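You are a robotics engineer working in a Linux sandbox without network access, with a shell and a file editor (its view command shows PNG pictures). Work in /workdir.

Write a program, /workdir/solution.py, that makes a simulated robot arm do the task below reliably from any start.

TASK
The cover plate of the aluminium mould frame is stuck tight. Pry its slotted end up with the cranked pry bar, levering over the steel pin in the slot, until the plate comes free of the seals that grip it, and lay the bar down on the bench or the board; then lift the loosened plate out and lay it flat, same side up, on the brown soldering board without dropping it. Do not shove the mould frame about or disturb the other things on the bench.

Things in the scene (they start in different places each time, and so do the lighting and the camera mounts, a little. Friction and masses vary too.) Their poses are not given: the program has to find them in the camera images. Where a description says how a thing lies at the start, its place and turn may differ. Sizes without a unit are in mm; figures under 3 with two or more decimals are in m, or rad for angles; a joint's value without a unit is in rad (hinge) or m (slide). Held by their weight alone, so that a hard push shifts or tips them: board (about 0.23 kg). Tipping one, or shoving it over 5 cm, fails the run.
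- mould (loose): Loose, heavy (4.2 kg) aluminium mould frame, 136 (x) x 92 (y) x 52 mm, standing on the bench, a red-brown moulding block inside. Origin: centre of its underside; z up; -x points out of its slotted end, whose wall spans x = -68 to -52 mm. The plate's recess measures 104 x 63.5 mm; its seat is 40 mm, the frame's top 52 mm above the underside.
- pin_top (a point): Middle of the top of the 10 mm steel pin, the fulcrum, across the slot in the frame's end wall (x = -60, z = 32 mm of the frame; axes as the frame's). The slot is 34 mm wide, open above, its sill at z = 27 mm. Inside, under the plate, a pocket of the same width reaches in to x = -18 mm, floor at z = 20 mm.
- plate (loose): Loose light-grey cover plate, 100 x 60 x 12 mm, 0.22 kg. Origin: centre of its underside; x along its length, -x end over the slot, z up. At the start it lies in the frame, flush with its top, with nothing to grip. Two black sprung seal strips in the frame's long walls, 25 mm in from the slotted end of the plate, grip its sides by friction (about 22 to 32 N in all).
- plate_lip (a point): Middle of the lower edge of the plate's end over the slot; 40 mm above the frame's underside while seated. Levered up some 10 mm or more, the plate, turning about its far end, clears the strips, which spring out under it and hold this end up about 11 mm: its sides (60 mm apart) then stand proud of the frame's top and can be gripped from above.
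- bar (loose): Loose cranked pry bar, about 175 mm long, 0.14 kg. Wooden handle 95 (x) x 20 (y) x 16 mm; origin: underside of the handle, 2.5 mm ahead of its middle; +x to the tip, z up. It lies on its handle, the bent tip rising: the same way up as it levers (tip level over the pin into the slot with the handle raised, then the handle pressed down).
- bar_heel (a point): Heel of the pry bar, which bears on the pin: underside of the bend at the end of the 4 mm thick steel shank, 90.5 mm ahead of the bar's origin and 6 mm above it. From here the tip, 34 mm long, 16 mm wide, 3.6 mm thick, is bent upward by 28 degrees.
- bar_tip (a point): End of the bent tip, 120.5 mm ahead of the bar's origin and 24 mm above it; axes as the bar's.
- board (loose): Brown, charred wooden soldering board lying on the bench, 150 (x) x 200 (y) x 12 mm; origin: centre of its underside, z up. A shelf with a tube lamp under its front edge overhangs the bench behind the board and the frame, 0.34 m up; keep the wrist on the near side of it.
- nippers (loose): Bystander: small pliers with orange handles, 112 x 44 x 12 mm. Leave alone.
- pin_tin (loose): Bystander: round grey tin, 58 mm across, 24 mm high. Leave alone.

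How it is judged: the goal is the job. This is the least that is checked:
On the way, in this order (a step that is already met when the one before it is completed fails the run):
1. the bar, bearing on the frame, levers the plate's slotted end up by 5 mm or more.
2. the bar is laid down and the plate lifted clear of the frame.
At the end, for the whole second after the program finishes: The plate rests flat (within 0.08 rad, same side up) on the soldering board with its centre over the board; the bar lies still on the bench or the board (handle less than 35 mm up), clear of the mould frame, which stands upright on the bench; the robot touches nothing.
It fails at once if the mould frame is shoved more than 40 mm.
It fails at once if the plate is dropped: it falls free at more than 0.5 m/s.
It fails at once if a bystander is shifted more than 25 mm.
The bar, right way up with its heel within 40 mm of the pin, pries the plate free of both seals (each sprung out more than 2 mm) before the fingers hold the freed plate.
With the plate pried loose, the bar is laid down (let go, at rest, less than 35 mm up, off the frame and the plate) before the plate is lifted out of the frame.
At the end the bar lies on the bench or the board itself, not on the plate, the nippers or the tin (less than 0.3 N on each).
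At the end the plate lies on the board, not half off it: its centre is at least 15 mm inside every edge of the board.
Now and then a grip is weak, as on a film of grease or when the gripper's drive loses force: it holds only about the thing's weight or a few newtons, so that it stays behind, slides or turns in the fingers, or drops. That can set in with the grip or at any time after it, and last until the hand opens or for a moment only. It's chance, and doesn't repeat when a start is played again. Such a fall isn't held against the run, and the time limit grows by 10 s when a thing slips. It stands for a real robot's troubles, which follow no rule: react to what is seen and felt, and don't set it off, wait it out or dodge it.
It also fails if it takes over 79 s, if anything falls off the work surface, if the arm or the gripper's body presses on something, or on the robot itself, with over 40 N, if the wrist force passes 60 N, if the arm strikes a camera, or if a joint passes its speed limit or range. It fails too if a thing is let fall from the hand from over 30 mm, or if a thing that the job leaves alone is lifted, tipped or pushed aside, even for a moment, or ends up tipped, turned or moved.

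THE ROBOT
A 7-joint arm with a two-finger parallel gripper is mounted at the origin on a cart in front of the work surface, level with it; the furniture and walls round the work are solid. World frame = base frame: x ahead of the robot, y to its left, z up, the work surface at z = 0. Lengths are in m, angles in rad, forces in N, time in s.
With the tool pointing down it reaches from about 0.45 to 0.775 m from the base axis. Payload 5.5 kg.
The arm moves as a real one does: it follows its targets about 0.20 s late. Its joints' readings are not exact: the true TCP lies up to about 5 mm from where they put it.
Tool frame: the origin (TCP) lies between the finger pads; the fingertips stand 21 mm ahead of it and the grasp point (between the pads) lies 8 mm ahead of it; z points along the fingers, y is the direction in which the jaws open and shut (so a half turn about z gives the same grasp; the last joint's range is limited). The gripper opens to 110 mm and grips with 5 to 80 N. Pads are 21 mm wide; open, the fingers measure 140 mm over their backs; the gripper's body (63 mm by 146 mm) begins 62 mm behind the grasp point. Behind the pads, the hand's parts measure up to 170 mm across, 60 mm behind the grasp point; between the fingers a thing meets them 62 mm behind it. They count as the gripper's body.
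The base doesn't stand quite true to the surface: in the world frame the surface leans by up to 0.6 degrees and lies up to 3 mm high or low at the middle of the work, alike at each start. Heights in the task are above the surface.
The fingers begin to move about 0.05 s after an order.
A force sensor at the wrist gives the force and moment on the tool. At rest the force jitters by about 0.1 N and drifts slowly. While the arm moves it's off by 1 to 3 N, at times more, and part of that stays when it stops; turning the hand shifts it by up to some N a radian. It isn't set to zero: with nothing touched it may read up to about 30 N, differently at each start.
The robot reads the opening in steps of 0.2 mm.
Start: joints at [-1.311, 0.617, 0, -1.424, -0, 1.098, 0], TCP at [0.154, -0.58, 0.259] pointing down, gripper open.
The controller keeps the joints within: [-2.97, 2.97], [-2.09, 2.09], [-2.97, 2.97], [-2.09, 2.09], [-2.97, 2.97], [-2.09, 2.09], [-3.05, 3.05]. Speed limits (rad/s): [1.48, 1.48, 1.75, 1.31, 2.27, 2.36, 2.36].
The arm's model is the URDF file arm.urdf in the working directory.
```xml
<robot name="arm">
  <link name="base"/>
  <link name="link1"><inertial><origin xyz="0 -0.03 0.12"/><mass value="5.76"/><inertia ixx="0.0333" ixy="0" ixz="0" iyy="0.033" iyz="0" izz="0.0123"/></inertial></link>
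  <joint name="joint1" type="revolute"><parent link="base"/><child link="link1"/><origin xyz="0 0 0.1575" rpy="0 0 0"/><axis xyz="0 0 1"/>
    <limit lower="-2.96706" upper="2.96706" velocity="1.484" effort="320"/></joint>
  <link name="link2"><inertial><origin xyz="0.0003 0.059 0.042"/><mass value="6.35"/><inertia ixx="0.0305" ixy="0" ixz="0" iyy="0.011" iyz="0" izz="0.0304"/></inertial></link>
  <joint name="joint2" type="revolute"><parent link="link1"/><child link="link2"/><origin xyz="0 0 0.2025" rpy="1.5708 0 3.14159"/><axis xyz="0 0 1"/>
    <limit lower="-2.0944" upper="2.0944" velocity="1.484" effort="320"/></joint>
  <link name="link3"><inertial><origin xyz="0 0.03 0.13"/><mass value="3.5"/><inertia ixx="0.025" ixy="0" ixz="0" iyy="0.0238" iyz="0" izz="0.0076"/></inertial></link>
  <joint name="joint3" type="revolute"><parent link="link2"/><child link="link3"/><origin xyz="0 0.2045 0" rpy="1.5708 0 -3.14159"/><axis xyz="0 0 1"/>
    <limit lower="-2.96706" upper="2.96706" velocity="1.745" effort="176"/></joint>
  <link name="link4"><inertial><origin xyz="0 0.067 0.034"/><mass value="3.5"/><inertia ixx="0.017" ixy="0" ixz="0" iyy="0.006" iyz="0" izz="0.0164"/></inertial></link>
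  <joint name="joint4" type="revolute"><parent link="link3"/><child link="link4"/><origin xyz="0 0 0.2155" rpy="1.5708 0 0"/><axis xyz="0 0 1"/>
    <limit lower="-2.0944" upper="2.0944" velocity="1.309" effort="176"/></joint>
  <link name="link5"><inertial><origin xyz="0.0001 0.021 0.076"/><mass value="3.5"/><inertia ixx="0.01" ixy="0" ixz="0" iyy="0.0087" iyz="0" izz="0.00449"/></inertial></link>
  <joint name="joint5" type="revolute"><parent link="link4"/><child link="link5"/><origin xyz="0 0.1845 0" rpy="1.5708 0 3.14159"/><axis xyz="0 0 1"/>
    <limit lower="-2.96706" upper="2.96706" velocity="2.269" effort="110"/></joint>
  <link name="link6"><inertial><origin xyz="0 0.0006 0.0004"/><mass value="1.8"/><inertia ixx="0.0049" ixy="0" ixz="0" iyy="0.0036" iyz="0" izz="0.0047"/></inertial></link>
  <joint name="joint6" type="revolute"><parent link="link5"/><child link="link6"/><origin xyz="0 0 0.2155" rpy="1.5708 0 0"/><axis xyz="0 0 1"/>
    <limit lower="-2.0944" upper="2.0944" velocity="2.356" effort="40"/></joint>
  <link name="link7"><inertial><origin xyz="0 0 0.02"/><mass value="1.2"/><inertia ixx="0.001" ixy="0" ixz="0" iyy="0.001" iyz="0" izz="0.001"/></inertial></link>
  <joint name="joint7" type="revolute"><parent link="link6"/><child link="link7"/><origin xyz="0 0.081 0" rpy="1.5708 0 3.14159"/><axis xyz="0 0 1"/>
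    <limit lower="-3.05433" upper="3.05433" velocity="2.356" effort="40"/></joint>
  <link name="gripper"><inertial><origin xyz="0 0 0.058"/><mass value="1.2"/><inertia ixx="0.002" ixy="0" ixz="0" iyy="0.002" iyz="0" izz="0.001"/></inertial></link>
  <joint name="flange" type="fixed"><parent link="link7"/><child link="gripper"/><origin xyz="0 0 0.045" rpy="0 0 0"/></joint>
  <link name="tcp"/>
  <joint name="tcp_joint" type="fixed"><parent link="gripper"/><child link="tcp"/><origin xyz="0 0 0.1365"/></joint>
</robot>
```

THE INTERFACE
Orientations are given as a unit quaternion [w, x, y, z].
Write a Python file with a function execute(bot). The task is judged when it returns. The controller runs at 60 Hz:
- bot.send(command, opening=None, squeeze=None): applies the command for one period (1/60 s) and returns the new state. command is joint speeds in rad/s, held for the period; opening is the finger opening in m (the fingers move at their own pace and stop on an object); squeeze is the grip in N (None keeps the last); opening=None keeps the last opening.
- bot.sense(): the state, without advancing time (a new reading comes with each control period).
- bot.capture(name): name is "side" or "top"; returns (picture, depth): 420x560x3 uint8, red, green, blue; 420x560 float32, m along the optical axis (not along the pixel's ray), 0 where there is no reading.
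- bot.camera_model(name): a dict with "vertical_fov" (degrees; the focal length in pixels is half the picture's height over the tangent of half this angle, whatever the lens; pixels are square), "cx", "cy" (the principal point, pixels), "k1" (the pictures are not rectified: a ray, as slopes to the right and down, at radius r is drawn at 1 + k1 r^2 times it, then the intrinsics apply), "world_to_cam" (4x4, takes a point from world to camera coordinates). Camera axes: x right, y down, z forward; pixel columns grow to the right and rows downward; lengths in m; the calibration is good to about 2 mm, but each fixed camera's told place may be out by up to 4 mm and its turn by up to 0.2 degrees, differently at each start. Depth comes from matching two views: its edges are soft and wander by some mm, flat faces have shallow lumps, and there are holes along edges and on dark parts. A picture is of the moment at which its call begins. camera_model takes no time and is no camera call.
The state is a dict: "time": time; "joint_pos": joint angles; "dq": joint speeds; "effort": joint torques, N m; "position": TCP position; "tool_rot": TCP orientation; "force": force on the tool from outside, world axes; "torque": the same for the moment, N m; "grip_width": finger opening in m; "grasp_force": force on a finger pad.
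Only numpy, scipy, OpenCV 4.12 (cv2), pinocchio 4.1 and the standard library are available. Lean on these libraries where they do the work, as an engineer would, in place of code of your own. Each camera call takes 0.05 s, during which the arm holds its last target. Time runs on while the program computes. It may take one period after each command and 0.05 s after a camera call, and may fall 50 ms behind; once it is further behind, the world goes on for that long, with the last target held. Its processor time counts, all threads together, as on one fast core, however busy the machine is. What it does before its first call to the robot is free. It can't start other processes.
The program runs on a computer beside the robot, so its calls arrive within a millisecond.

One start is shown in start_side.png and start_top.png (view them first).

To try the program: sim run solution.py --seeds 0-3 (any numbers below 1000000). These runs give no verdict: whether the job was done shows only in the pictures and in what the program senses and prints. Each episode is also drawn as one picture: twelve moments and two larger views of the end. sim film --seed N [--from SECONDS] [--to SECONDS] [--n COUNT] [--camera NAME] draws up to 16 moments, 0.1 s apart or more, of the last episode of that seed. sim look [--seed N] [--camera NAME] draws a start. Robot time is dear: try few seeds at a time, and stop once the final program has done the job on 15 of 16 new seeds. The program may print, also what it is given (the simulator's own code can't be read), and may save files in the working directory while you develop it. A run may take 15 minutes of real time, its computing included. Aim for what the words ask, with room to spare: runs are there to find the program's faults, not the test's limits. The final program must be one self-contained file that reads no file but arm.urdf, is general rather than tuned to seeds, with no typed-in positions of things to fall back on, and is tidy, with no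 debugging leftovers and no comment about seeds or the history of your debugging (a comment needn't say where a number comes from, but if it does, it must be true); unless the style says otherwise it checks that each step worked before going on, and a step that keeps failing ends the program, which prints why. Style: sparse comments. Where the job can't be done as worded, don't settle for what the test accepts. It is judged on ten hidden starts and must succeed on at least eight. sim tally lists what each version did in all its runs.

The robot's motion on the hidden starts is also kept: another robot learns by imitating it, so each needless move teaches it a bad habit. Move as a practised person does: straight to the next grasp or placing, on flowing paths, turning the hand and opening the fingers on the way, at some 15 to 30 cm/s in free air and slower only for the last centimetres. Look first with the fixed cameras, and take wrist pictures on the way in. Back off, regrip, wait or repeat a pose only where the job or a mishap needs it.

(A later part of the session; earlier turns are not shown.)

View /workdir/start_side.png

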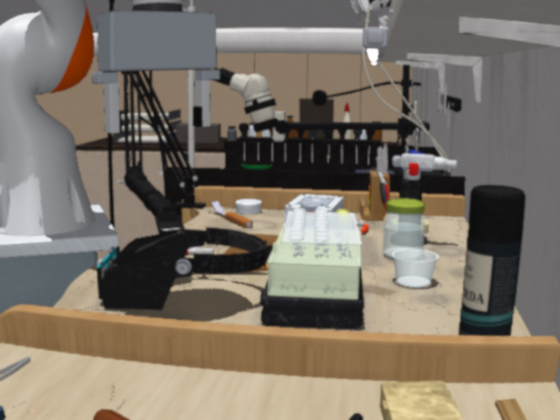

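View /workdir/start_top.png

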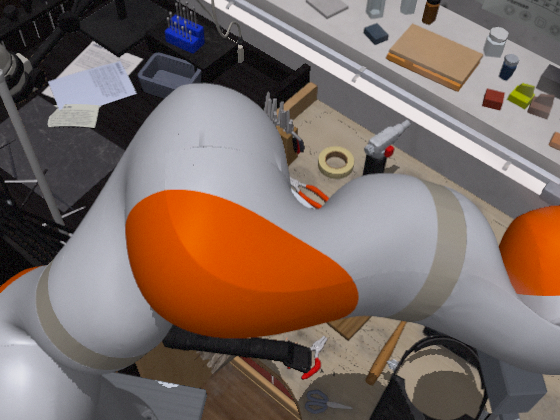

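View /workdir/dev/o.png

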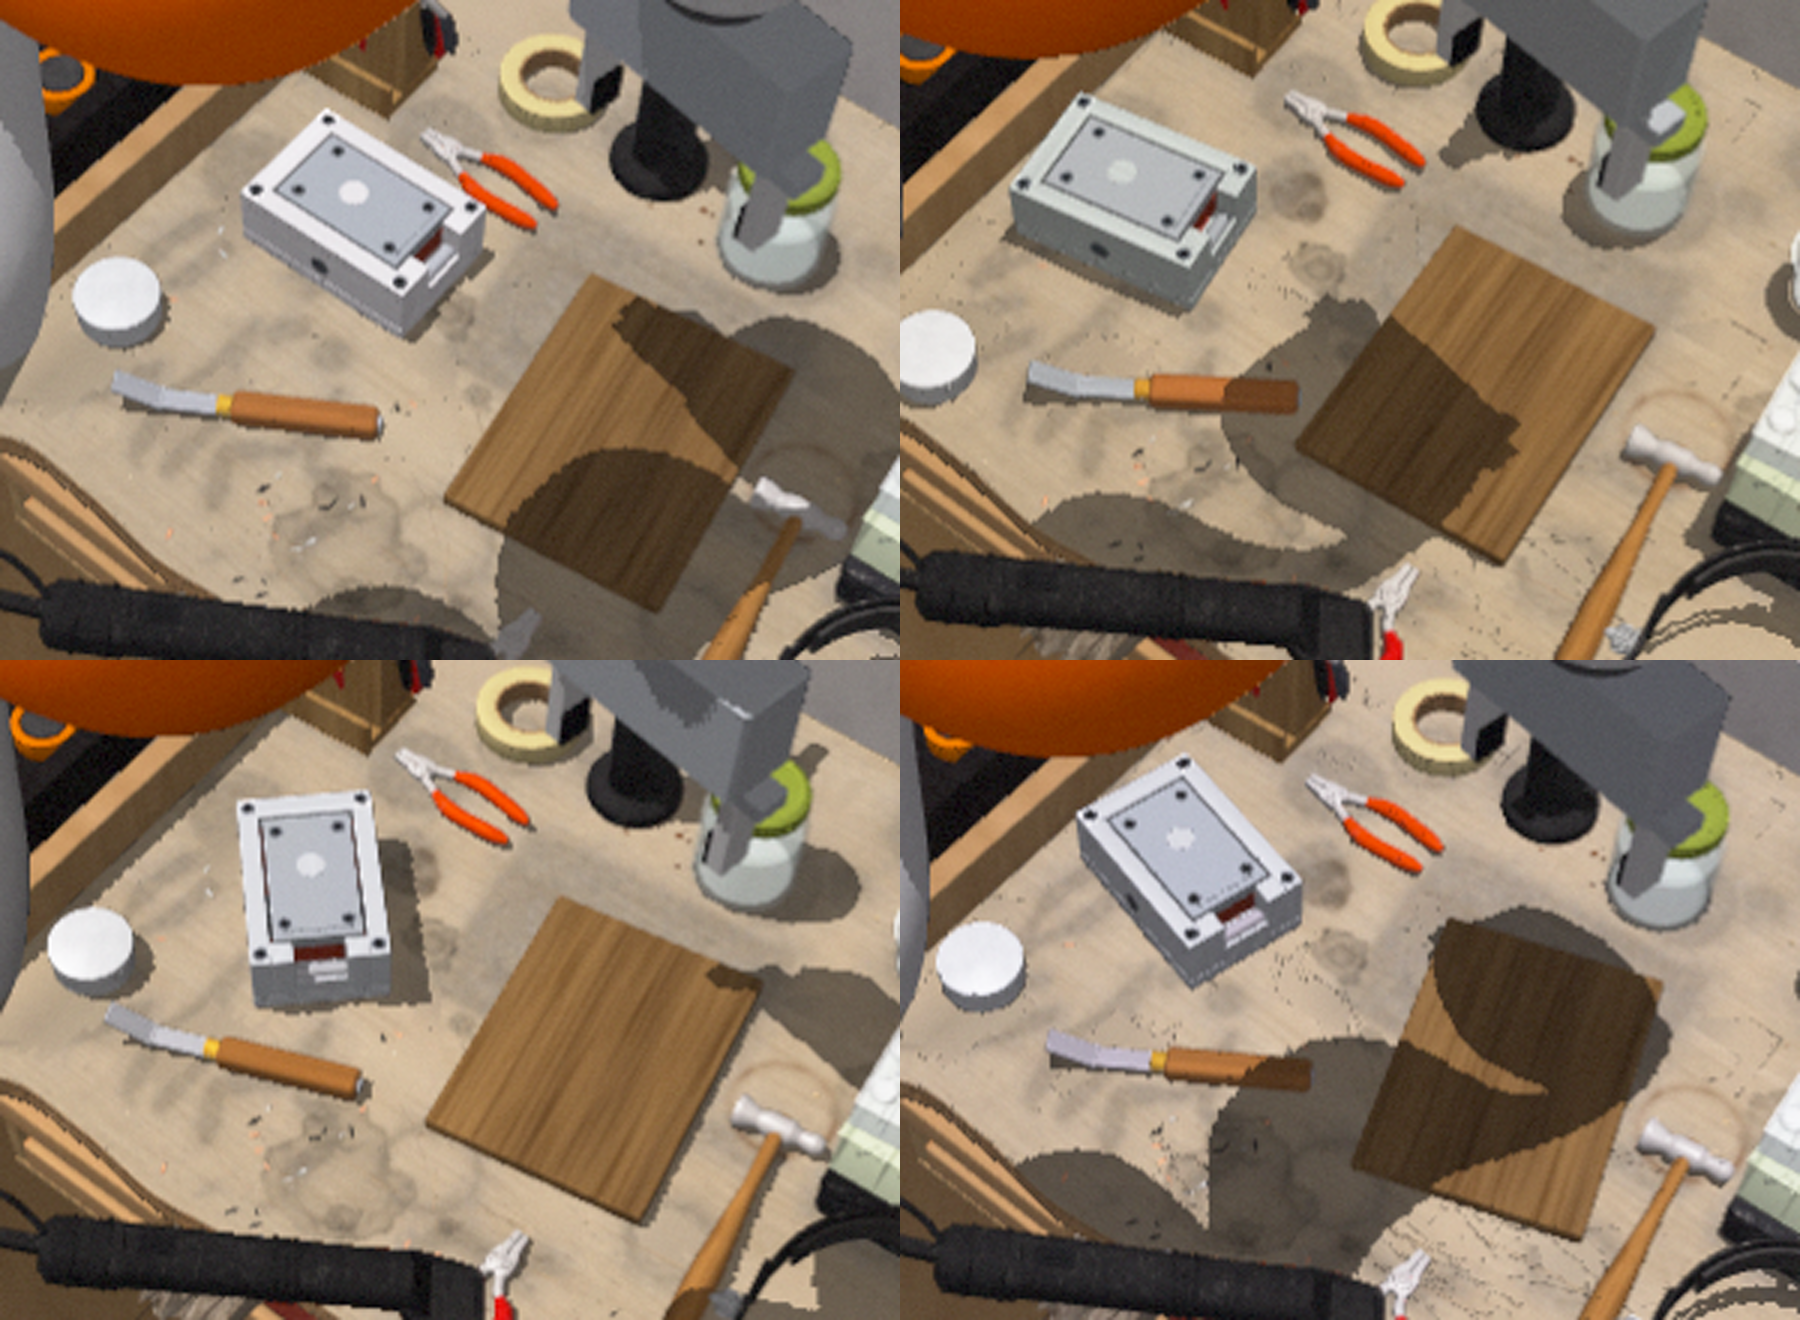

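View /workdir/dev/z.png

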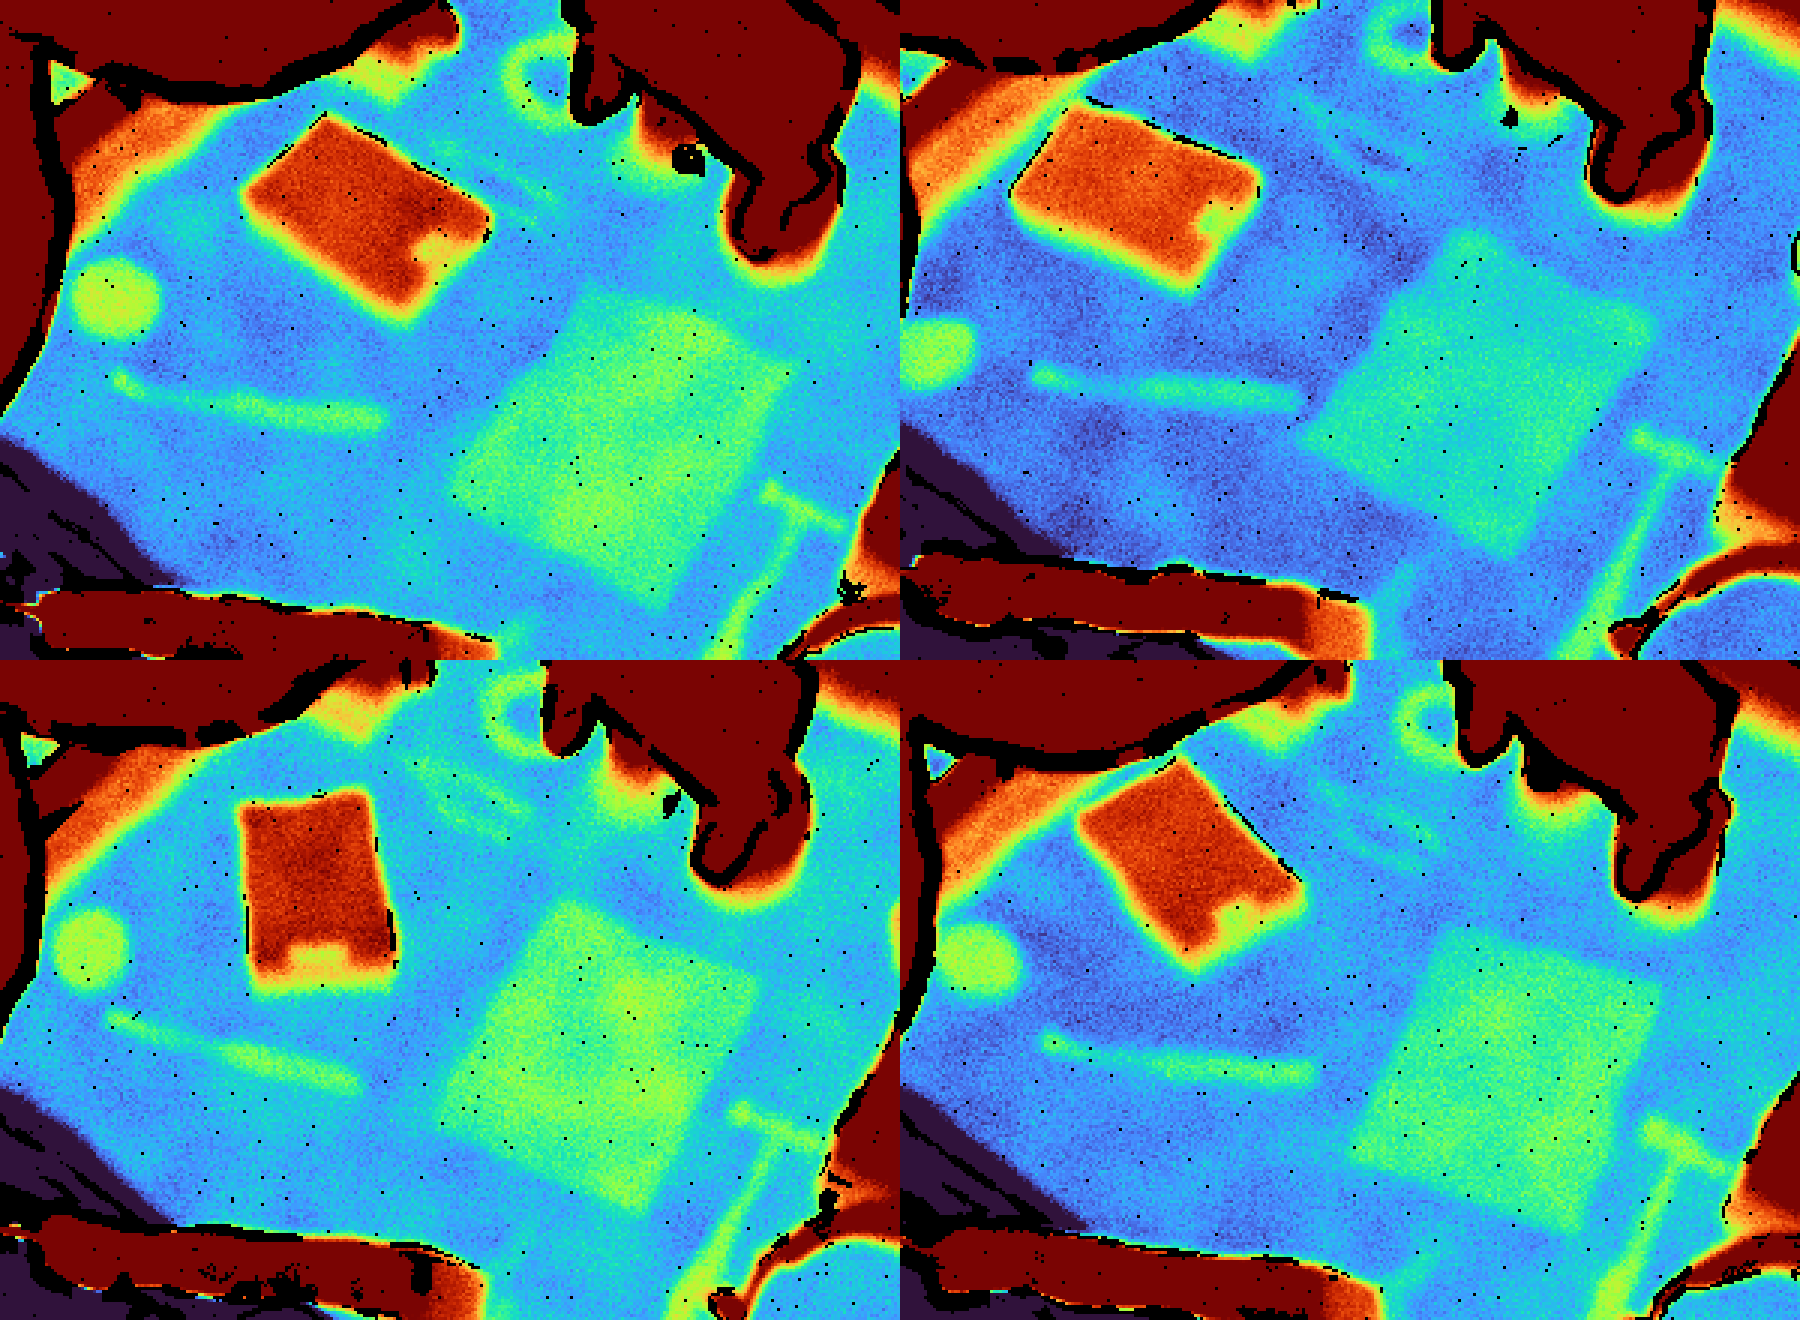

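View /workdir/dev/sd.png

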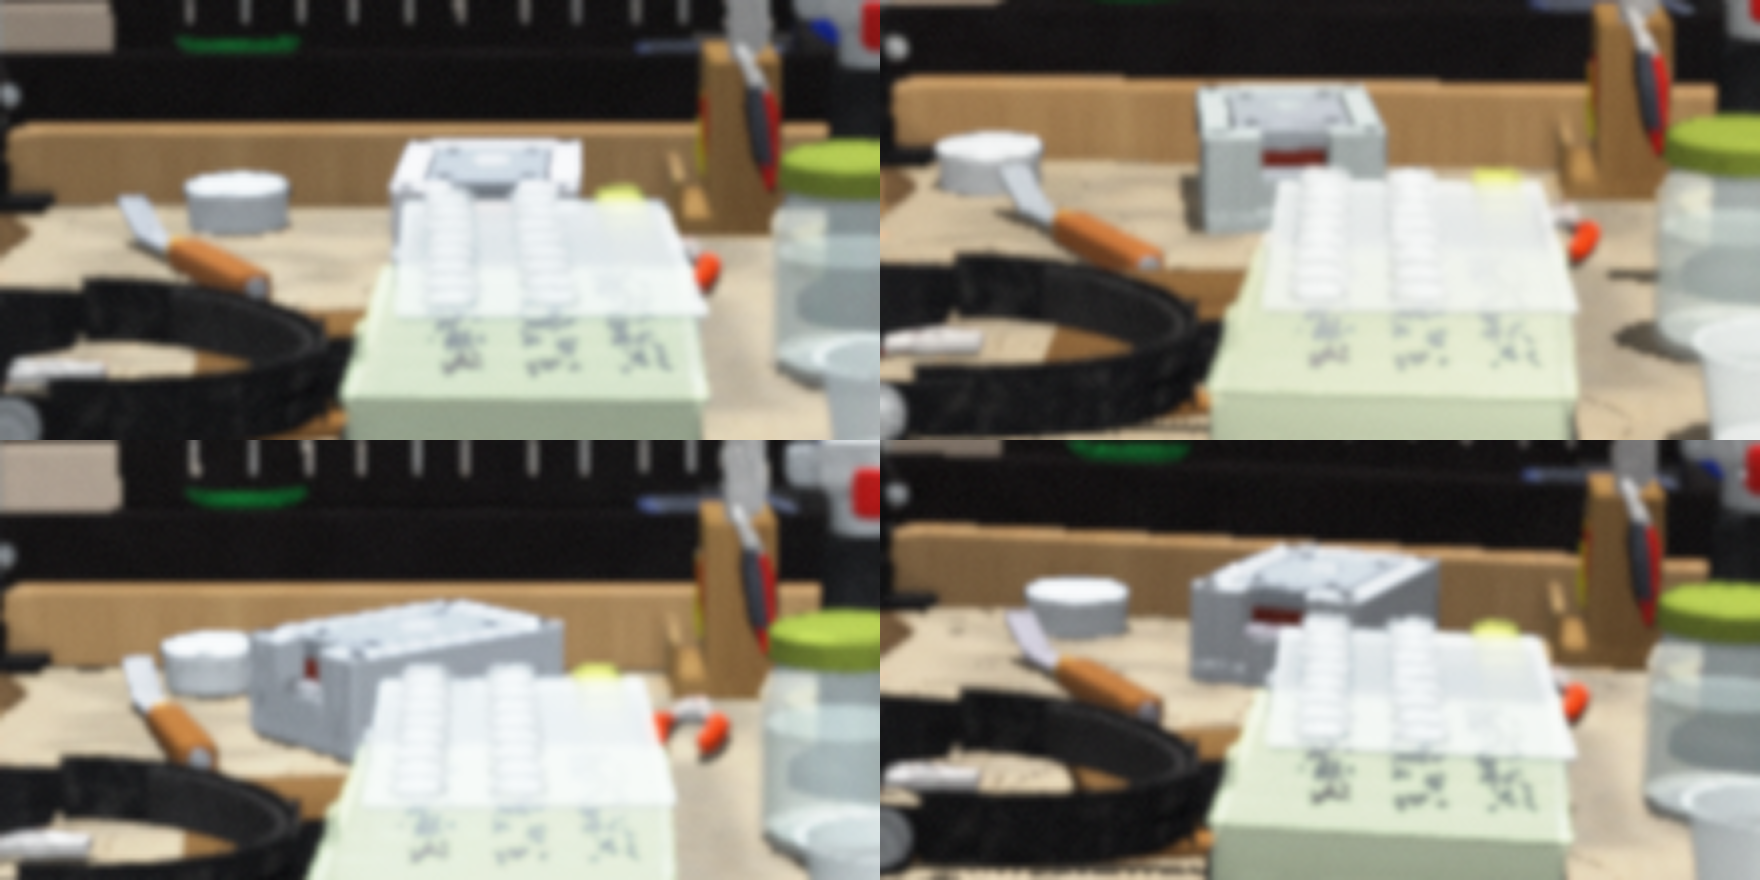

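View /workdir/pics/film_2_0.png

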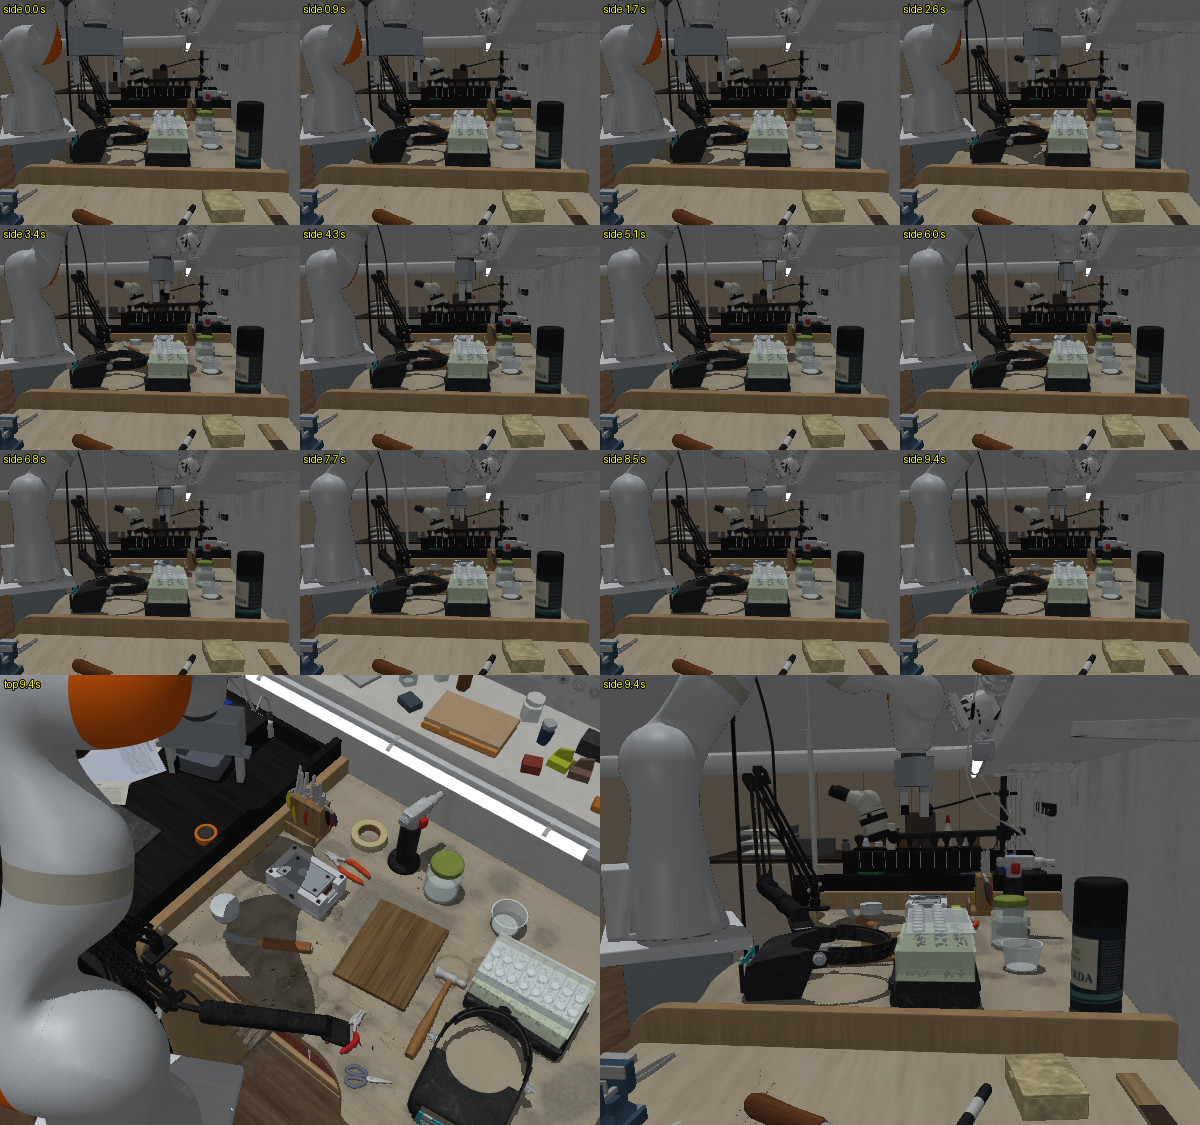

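```bash
cd /workdir/dev; cat > a1.py <<'E'
from u import *
np.set_printoptions(precision=4,suppress=True,linewidth=150)
out=[];out2=[]
for k in range(4):
    d=pickle.load(open(f's{k}.pkl','rb'))
    m,c,dd=d['tops'][3][1]
    P=cloud(m,dd)
    for mm,cc,d2 in [d['tops'][3][1]]+d['more'][:2]:
        P2=cloud(mm,d2)
        r=np.hypot(P2[...,0],P2[...,1]);ok=(d2>0)&(abs(P2[...,2])<0.015)&(r>0.3)&(r<0.8)&(P2[...,1]<0)
        Q=P2[ok];A=np.c_[Q[:,:2]-[0.47,-0.25],np.ones(len(Q))];co=np.array([0,0,np.median(Q[:,2])])
        for t in(.006,.004,.003,.003):
            i=abs(A@co-Q[:,2])<t;co=np.linalg.lstsq(A[i],Q[i,2],rcond=None)[0]
        print(k,'plane',co)
    a,b=d['more'][0][2],d['more'][1][2];ok=(a>0)&(b>0);df=np.where(ok,np.clip(a-b,-.005,.005),0);print(' diff',df[240:300,330:400].std(),cv2.blur(df,(9,9))[240:300,330:400].std())
    h=P[...,2]-((P[...,:2]-[0.47,-0.25])@co[:2]+co[2])
    n,l,st,_=cv2.connectedComponentsWithStats(((abs(h-.052)<.008)&(c[...,2]>0.9*c[...,0])&(c[...,2]>60)).astype(np.uint8))
    for i in range(1,n):
        if st[i,4]>1000:
            R=cv2.minAreaRect(P[l==i][:,:2].astype(np.float32))
            if abs(max(R[1])-.136)<.02 and abs(min(R[1])-.092)<.02:break
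    a=np.radians(R[2]+(0 if R[1][0]>R[1][1] else -90));print(R,a)
    g=(np.arange(-400,400)+.5)*0.0002;X,Y=np.meshgrid(g,-g[100:700])
    W=np.dstack([R[0][0]+X*np.cos(a)-Y*np.sin(a),R[0][1]+X*np.sin(a)+Y*np.cos(a),X*0]);W[...,2]=(W[...,:2]-[0.47,-0.25])@co[:2]+co[2]+.052
    uv=proj(m,W).astype(np.float32);im=cv2.remap(c,uv[...,0],uv[...,1],cv2.INTER_CUBIC);out.append(im[...,::-1])
    n,l,st,ce=cv2.connectedComponentsWithStats((im[...,1]<125).astype(np.uint8))
    print(np.array([[*((ce[i]-[399.5,299.5])*[.2,-.2]),st[i,4]*.04] for i in range(n) if 300<st[i,4]<2000 and st[i,2]<60 and st[i,3]<60]).T)
cv2.imwrite('o.png',np.vstack([np.hstack(out[:2]),np.hstack(out[2:])]))
z=cv2.applyColorMap(np.clip((h)/0.4*255,0,255).astype(np.uint8),cv2.COLORMAP_TURBO)[...,::-1]
cv2.imwrite('z.png',np.hstack([ortho([(m,c,dd)],0.05,0.85,-0.75,0.25,900),ortho([(m,z,dd)],0.05,0.85,-0.75,0.25,900)]))
E
python3 a1.py
```

View /workdir/dev/o.png

View /workdir/dev/z.png

```text
0 plane [ 0.004  -0.0065  0.0071]
0 plane [ 0.005  -0.0056  0.0074]
0 plane [ 0.0038 -0.0048  0.0071]
 diff 0.003375947 0.0016091673
((0.537894070148468, -0.20717325806617737), (0.13583005964756012, 0.10009096562862396), 61.44599914550781) 1.0724349972667335
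[[-75.6873 -70.8428 -55.5174  64.198  -67.9138 -33.538   42.202  -75.8596 -33.4848  42.1675  64.2229]
 [ 55.0346  43.9578  36.5248  36.121   27.5262  18.7506  18.5739   4.8102 -23.2347 -23.3093 -40.5668]
 [ 42.92    25.6     44.48    39.92    16.2     39.2     37.8     15.24    39.92    38.76    31.04  ]]
1 plane [ 0.0052 -0.0038  0.0029]
1 plane [ 0.0047 -0.0035  0.0026]
1 plane [ 0.0057 -0.0039  0.003 ]
 diff 0.0032506564 0.0011078519
((0.513607382774353, -0.13957519829273224), (0.13908086717128754, 0.09107186645269394), 70.2476577758789) 1.2260529200032837
[[ 61.5667  39.4453  39.415  -20.6621  61.4117]
 [ 37.3234  19.8752 -22.0836 -38.6383 -39.5266]
 [ 42.32    40.68    37.64    29.56    38.16  ]]
2 plane [ 0.0074 -0.0044  0.0086]
2 plane [ 0.008  -0.0044  0.0086]
2 plane [ 0.007  -0.0043  0.0086]
 diff 0.0032846788 0.001099148
((0.5052563548088074, -0.18905450403690338), (0.1419321447610855, 0.08828359097242355), 14.97507095336914) 0.26136429385605775
[[-57.6479  62.2358 -35.9912  39.9767 -36.7684  39.2761 -58.7908  61.2117]
 [ 41.8249  39.4886  23.9593  22.7049 -17.8768 -19.3776 -34.9483 -37.2995]
 [ 41.      33.76    39.64    41.      40.72    40.52    39.28    32.72  ]]
3 plane [ 0.0045 -0.0104  0.0054]
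3 plane [ 0.0054 -0.0103  0.0056]
3 plane [ 0.0049 -0.0108  0.0056]
 diff 0.003216565 0.0011156807
((0.5277532935142517, -0.15910959243774414), (0.13671262562274933, 0.09173895418643951), 46.01457595825195) 0.8031058543805214
[[ 61.1274  38.9946 -37.3302  38.8595  60.7978]
 [ 34.8345  17.7674 -23.4532 -24.1345 -41.5785]
 [ 42.      41.28    46.64    39.68    49.24  ]]
```

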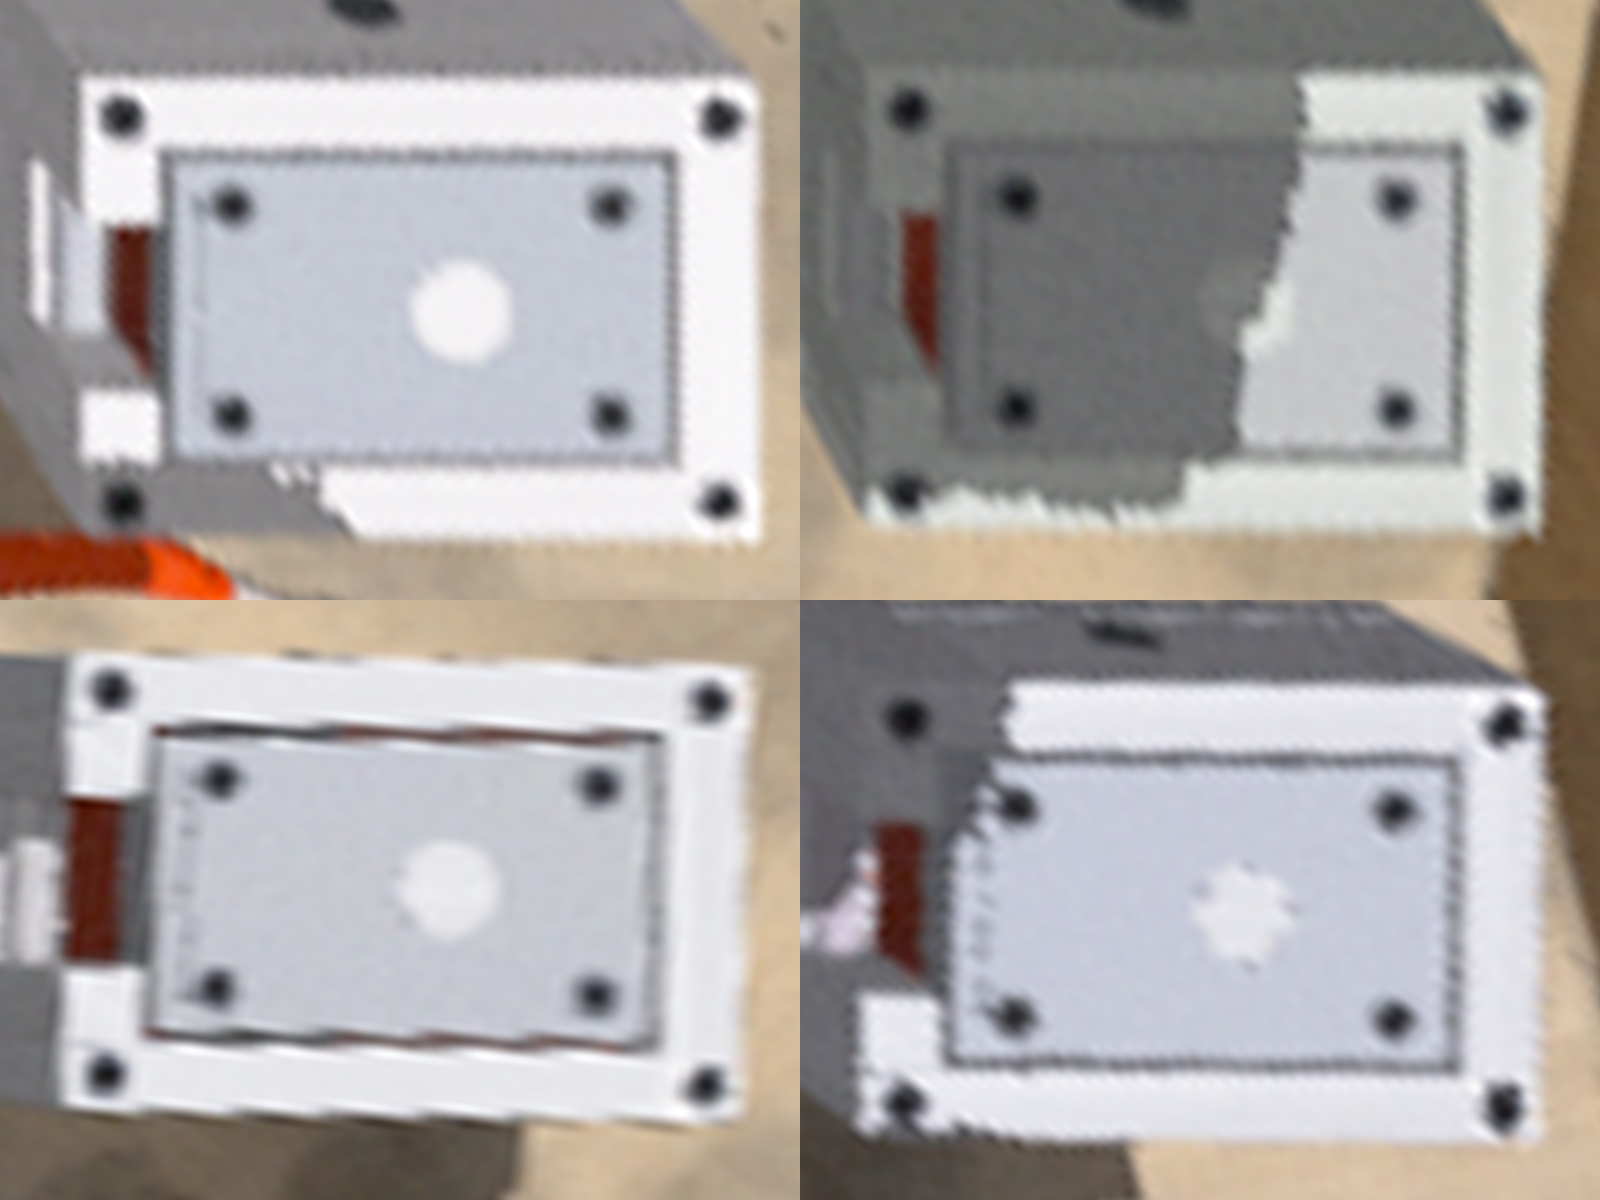

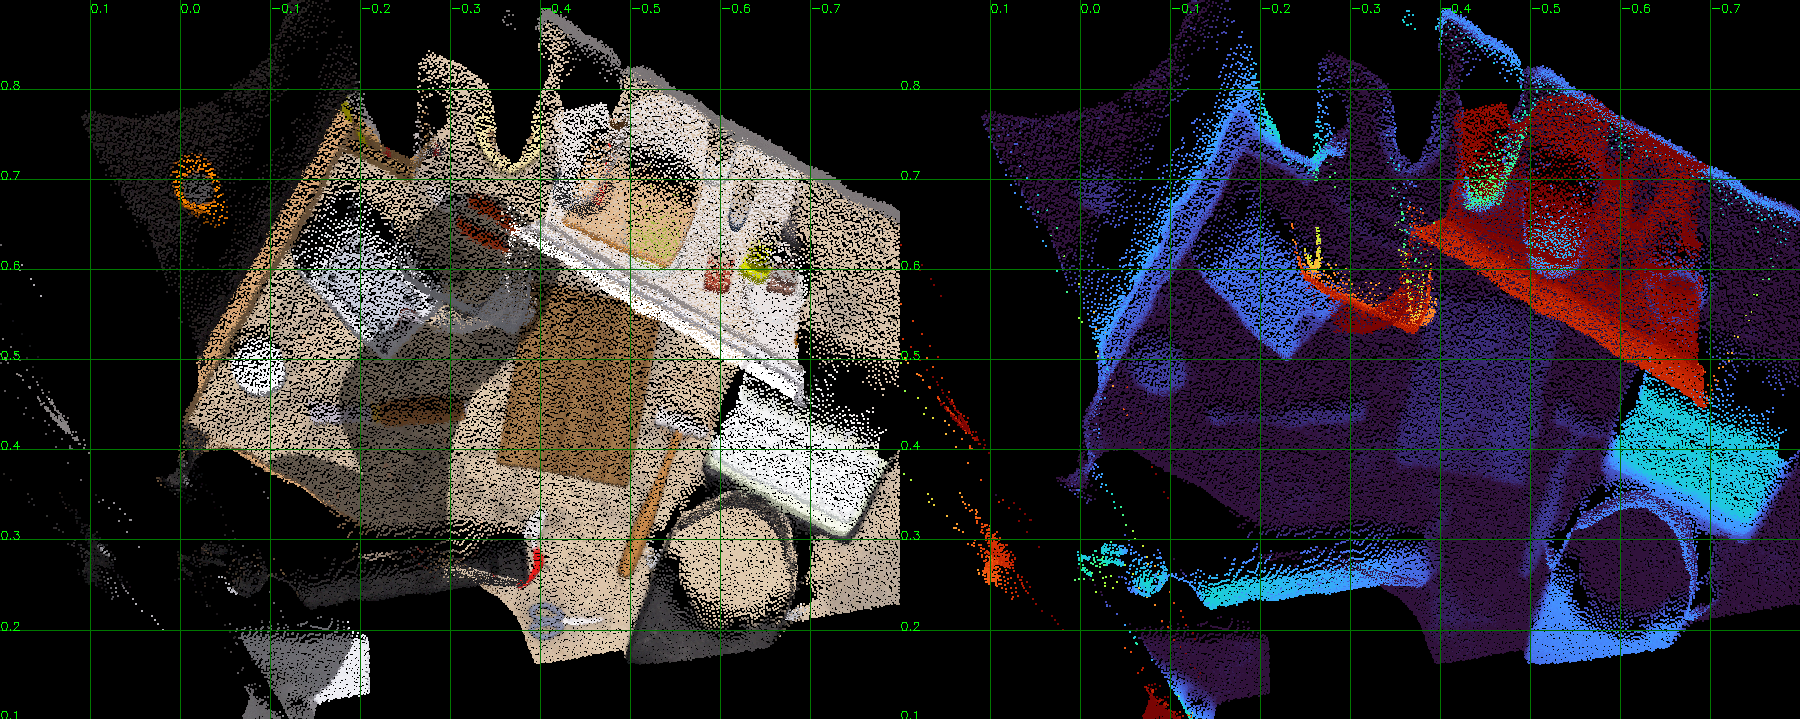

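```bash
cd /workdir/dev; cat > core.py <<'E'
import itertools

import cv2
import numpy as np
import pinocchio as pin
from scipy.interpolate import BSpline, CubicSpline
from scipy.ndimage import map_coordinates
from scipy.optimize import least_squares
from scipy.spatial.distance import cdist

cv2.setNumThreads(1)
DT = 1 / 60
UP = np.array([0.0, 0.0, 1.0])
CORNERS = np.array([[-1, -1], [1, -1], [1, 1], [-1, 1]])
FRAME_TOP = 0.052
FRAME_SCREWS = CORNERS * [0.060, 0.0385]
PLATE_SCREWS = CORNERS * [0.038, 0.021]


class Trouble(Exception):
    pass


def shift(x=0.0, y=0.0, z=0.0):
    return pin.SE3(np.eye(3), np.array([x, y, z], float))


def turn(axis, angle):
    return pin.SE3(pin.utils.rotate(axis, float(angle)), np.zeros(3))


def apply(pose, points):
    return np.asarray(points) @ pose.rotation.T + pose.translation


def unit(v):
    return v / np.linalg.norm(v)


def pose_from(origin, x, z):
    y = unit(np.cross(z, x))
    return pin.SE3(np.column_stack([np.cross(y, unit(z)), y, unit(z)]), np.array(origin, float))


class Camera:
    def __init__(self, model):
        self.focal = 210 / np.tan(np.radians(model["vertical_fov"]) / 2)
        self.centre = np.array([model["cx"], model["cy"]])
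        self.k1 = model["k1"]
        self.from_world = pin.SE3(np.array(model["world_to_cam"]))
        self.origin = self.from_world.inverse().translation.copy()
        coarse = np.dstack(np.meshgrid(np.arange(-1, 141) * 4 + 1.5, np.arange(-1, 106) * 4 + 1.5))
        self.grid = cv2.resize(self.rays(coarse).astype(np.float32), None, fx=4, fy=4)[4:-4, 4:-4]

    def rays(self, pixels):
        drawn = (pixels - self.centre) / self.focal
        drawn2 = r2 = (drawn**2).sum(-1, keepdims=True)
        for _ in range(8):
            r2 = drawn2 / (1 + self.k1 * r2) ** 2
        return np.concatenate([drawn / (1 + self.k1 * r2), np.ones_like(r2)], -1) @ self.from_world.rotation

    def project(self, points):
        local = apply(self.from_world, points)
        slope = local[..., :2] / local[..., 2:]
        return slope * (1 + self.k1 * (slope**2).sum(-1, keepdims=True)) * self.focal + self.centre

    def on_plane(self, pixels, plane):
        rays, normal = self.rays(pixels), plane.rotation[:, 2]
        return self.origin + rays * ((plane.translation - self.origin) @ normal / (rays @ normal))[..., None]


def fit_plane(points, gates):
    centre, normal = np.median(points, 0), UP
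    for gate in gates:
        near = points[abs((points - centre) @ normal) < gate]
        centre = near.mean(0)
        normal = np.linalg.eigh(np.cov(near.T))[1][:, 0]
    return pose_from(centre, [1, 0, 0], normal * np.sign(normal[2]))


def blobs(mask, least):
    count, labels, stats, _ = cv2.connectedComponentsWithStats(mask.astype(np.uint8), connectivity=4)
    for i in np.flatnonzero(stats[1:, 4] >= least) + 1:
        x, y, w, h = stats[i, :4]
        rows, cols = np.nonzero(labels[y:y + h, x:x + w] == i)
        yield rows + y, cols + x


def sample(image, pixels):
    return map_coordinates(image, [pixels[..., 1], pixels[..., 0]], order=1, mode="nearest")


class View:
    def __init__(self, camera, picture, depth, bench=None):
        self.camera = camera
        self.rgb = picture.astype(np.float32) + 4
        self.seen = depth > 0
        weight = cv2.blur(self.seen.astype(np.float32), (3, 3))
        smooth = cv2.blur(depth, (3, 3)) / np.maximum(weight, 1e-3)
        self.points = camera.grid * smooth[..., None] + camera.origin.astype(np.float32)
        radius = np.hypot(self.points[..., 0], self.points[..., 1])
        self.near = (radius > 0.3) & (radius < 0.8)
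        if bench is None:
            low = self.near & (abs(self.points[..., 2]) < 0.02)
            bench = fit_plane(self.points[::2, ::2][low[::2, ::2]].astype(float), (0.006, 0.004, 0.003, 0.003))
        self.bench = bench
        normal = bench.rotation[:, 2]
        self.height = self.points @ normal.astype(np.float32) - np.float32(bench.translation @ normal)
        bare = (self.near & (abs(self.height) < 0.003))[::3, ::3]
        red, green, blue = cv2.split(cv2.log(self.rgb))
        self.redness, self.yellowness = (c - np.median(c[::3, ::3][bare]) for c in (red - green, green - blue))

    def screws(self):
        green = cv2.GaussianBlur(self.rgb[..., 1], (0, 0), 0.6)
        dark = 1 - green / cv2.morphologyEx(green, cv2.MORPH_CLOSE, cv2.getStructuringElement(cv2.MORPH_ELLIPSE, (7, 7)))
        score = cv2.blur(dark, (3, 3))
        peaks = (score == cv2.dilate(score, np.ones((5, 5)))) & (score > 0.3) & self.near
        peaks &= (self.height > 0.004) & (self.height < 0.11)
        peaks &= (cv2.blur(self.yellowness, (5, 5)) < -0.06) & (cv2.blur(self.redness, (3, 3)) < 0.1)
        rows, cols = np.nonzero(peaks)
        pixels = np.column_stack([cols, rows]).astype(float)
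        disc = np.array([p for p in itertools.product(np.arange(-2.5, 3, 0.5), repeat=2) if np.hypot(*p) <= 2.5])
        for _ in range(4):
            weight = sample(dark, pixels[:, None] + disc) ** 2
            pixels += weight @ disc / weight.sum(1, keepdims=True)
        return pixels

    def frame(self):
        top = self.bench * shift(z=FRAME_TOP)
        pixels = self.screws()
        pixels = pixels[sample(self.height, pixels) > 0.025]
        spots = apply(top.inverse(), self.camera.on_plane(pixels, top)) @ [1, 1j, 0]
        pattern = np.vstack([FRAME_SCREWS, PLATE_SCREWS]) @ [1, 1j]
        best = None
        for a, b in ((0, 2), (1, 3)):
            span = pattern[b] - pattern[a]
            for i, j in np.argwhere(abs(abs(spots[:, None] - spots) - abs(span)) < 0.004):
                guess = (spots[i] + spots[j]) / 2 + pattern * unit((spots[j] - spots[i]) / span)
                gaps = abs(guess[:, None] - spots)
                hit = gaps.min(1) < 0.003
                if best is None or hit.sum() > len(best[0]):
                    best = pattern[hit], spots[gaps.argmin(1)][hit]
        if best is None or len(best[0]) < 4:
            raise Trouble("the mould frame is not in sight")
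        model, found = best
        heading = unit(np.vdot(model - model.mean(), found))
        centre = found.mean() - heading * model.mean()
        pose = self.bench * shift(centre.real, centre.imag) * turn("z", np.angle(heading))
        slot = np.array(list(itertools.product((-0.061, -0.058, -0.055), np.linspace(-0.012, 0.012, 7), [FRAME_TOP])))
        def slotted(p):
            pixels = self.camera.project(apply(p, slot))
            return sample(self.redness, pixels).mean() - 20 * np.median(sample(self.height, pixels))
        print('  frame',len(model),abs(centre+heading*model-found).max(),slotted(pose),slotted(pose * turn("z", np.pi)))
        return max(pose, pose * turn("z", np.pi), key=slotted)

    def bar(self):
        wood = (self.redness > 0.31) & (self.redness < 0.75) & self.near & (self.height > 0.003) & (self.height < 0.12)
        found=[]
        for rows, cols in blobs(cv2.morphologyEx(wood.astype(np.uint8), cv2.MORPH_OPEN, np.ones((3, 3))), 150):
            mid=self.bench*shift(z=0.008)
            flat = apply(mid.inverse(), self.camera.on_plane(np.column_stack([cols, rows]), mid))[:, :2]
            spread, axes = np.linalg.eigh(np.cov(flat.T))
            width, length = np.sqrt(12 * spread)
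            print('  blob',len(rows),flat.mean(0),width,length,np.median(self.redness[rows,cols]),np.median(self.yellowness[rows,cols]),np.median(self.height[rows,cols]))
            if abs(length-0.097)<0.015 and abs(width-0.022)<0.008:
                for s in (1,-1):
                    pose=self.bench*shift(*flat.mean(0))*turn("z",np.arctan2(s*axes[1,1],s*axes[0,1]))*shift(0.0025)
                    f=sample(self.yellowness,self.camera.project(apply(pose,[[x,0,0.012] for x in (0.047,0.049,0.051)]))).max()
                    g=sample(self.yellowness,self.camera.project(apply(pose,[[x,0,0.01] for x in (0.06,0.07,0.08)]))).mean()
                    print('   ',f,g)
                    found.append((f-g,pose))
        return max(found,key=lambda f:f[0])[1]

    def board(self):
        top = self.bench * shift(z=0.012)
        wood = (self.redness > 0.11) & (self.redness < 0.36) & (self.yellowness > 0.2) & self.near & (abs(self.height - 0.012) < 0.008)
        for rows, cols in blobs(cv2.morphologyEx(wood.astype(np.uint8), cv2.MORPH_OPEN, np.ones((5, 5))), 2500):
            hull = cv2.convexHull(np.column_stack([cols, rows]).astype(np.int32))[:, 0]
            flat = apply(top.inverse(), self.camera.on_plane(hull, top))[:, :2]
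            centre, size, angle = cv2.minAreaRect(flat.astype(np.float32))
            print('  board',size,np.percentile(self.redness[rows,cols],[1,50,99]),np.percentile(self.yellowness[rows,cols],[1,50,99]))
            if np.allclose(sorted(size), (0.150, 0.200), atol=0.025):
                return self.bench * shift(*centre) * turn("z", np.radians(angle + 90 * (size[0] > size[1])))
        raise Trouble("the soldering board is not in sight")
E
cat > a2.py <<'E'
from core import *
import pickle,time
np.set_printoptions(precision=4,suppress=True,linewidth=150)
def s(p):return p.translation,round(np.degrees(np.arctan2(p.rotation[1,0],p.rotation[0,0])),1)
ims=[]
for k in range(4):
  d=pickle.load(open(f's{k}.pkl','rb'))
  for i in (2,3,4):
    m,c,dd=d['tops'][i][1]
    t0=time.process_time();cam=Camera(m);t1=time.process_time();v=View(cam,c,dd);t2=time.process_time()
    f=v.frame();t3=time.process_time();b=v.bar();t4=time.process_time();o=v.board();t5=time.process_time()
    print(k,i,*s(f),*s(b),*s(o),np.diff([t0,t1,t2,t3,t4,t5]))
    if i==3: ims.append(cv2.resize(cv2.applyColorMap(np.clip(v.redness*300+30,0,255).astype(np.uint8),cv2.COLORMAP_TURBO)[130:350,160:460],None,fx=3,fy=3,interpolation=0))
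cv2.imwrite('o.png',np.vstack([np.hstack(ims[:2]),np.hstack(ims[2:])]))
E
OMP_NUM_THREADS=1 python3 a2.py
```

View /workdir/dev/o.png

```text
  frame 8 0.00042243787298419145 -1.0102137 -0.23648891
  blob 421 [0.012  0.1255] 0.019994998536324856 0.09151304411202024 0.34079838 0.4431448 0.012681387
    0.83547944 -0.19138311
    0.0027157457 0.008758551
  board (0.14762064814567566, 0.2007562816143036) [0.1307 0.1861 0.2399] [0.2144 0.3205 0.4224]
0 2 [ 0.5421 -0.2047  0.0072] 61.4 [ 0.3986 -0.188   0.0065] 92.4 [ 0.4152 -0.3914  0.0077] 68.2 [0.009  0.0361 0.0087 0.003  0.0032]
  frame 8 0.0003407712531060962 -0.8846766 -0.26375026
  blob 251 [0.2393 0.3312] 0.05104720006806337 0.06020507845997258 0.50287104 3.0293107 0.014405626
  blob 415 [-0.002   0.1092] 0.01977409237127321 0.09132765844749703 0.33941793 0.4374318 0.011617018
    0.88358736 -0.19067074
    0.0031332055 0.005195775
  board (0.08087639510631561, 0.20091305673122406) [0.1365 0.1831 0.2275] [0.2152 0.3085 0.4068]
Traceback (most recent call last):
  File "/workdir/dev/a2.py", line 11, in <module>
    f=v.frame();t3=time.process_time();b=v.bar();t4=time.process_time();o=v.board();t5=time.process_time()
                                                                          ~~~~~~~^^
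  File "/workdir/dev/core.py", line 184, in board
    raise Trouble("the soldering board is not in sight")
core.Trouble: the soldering board is not in sight
```

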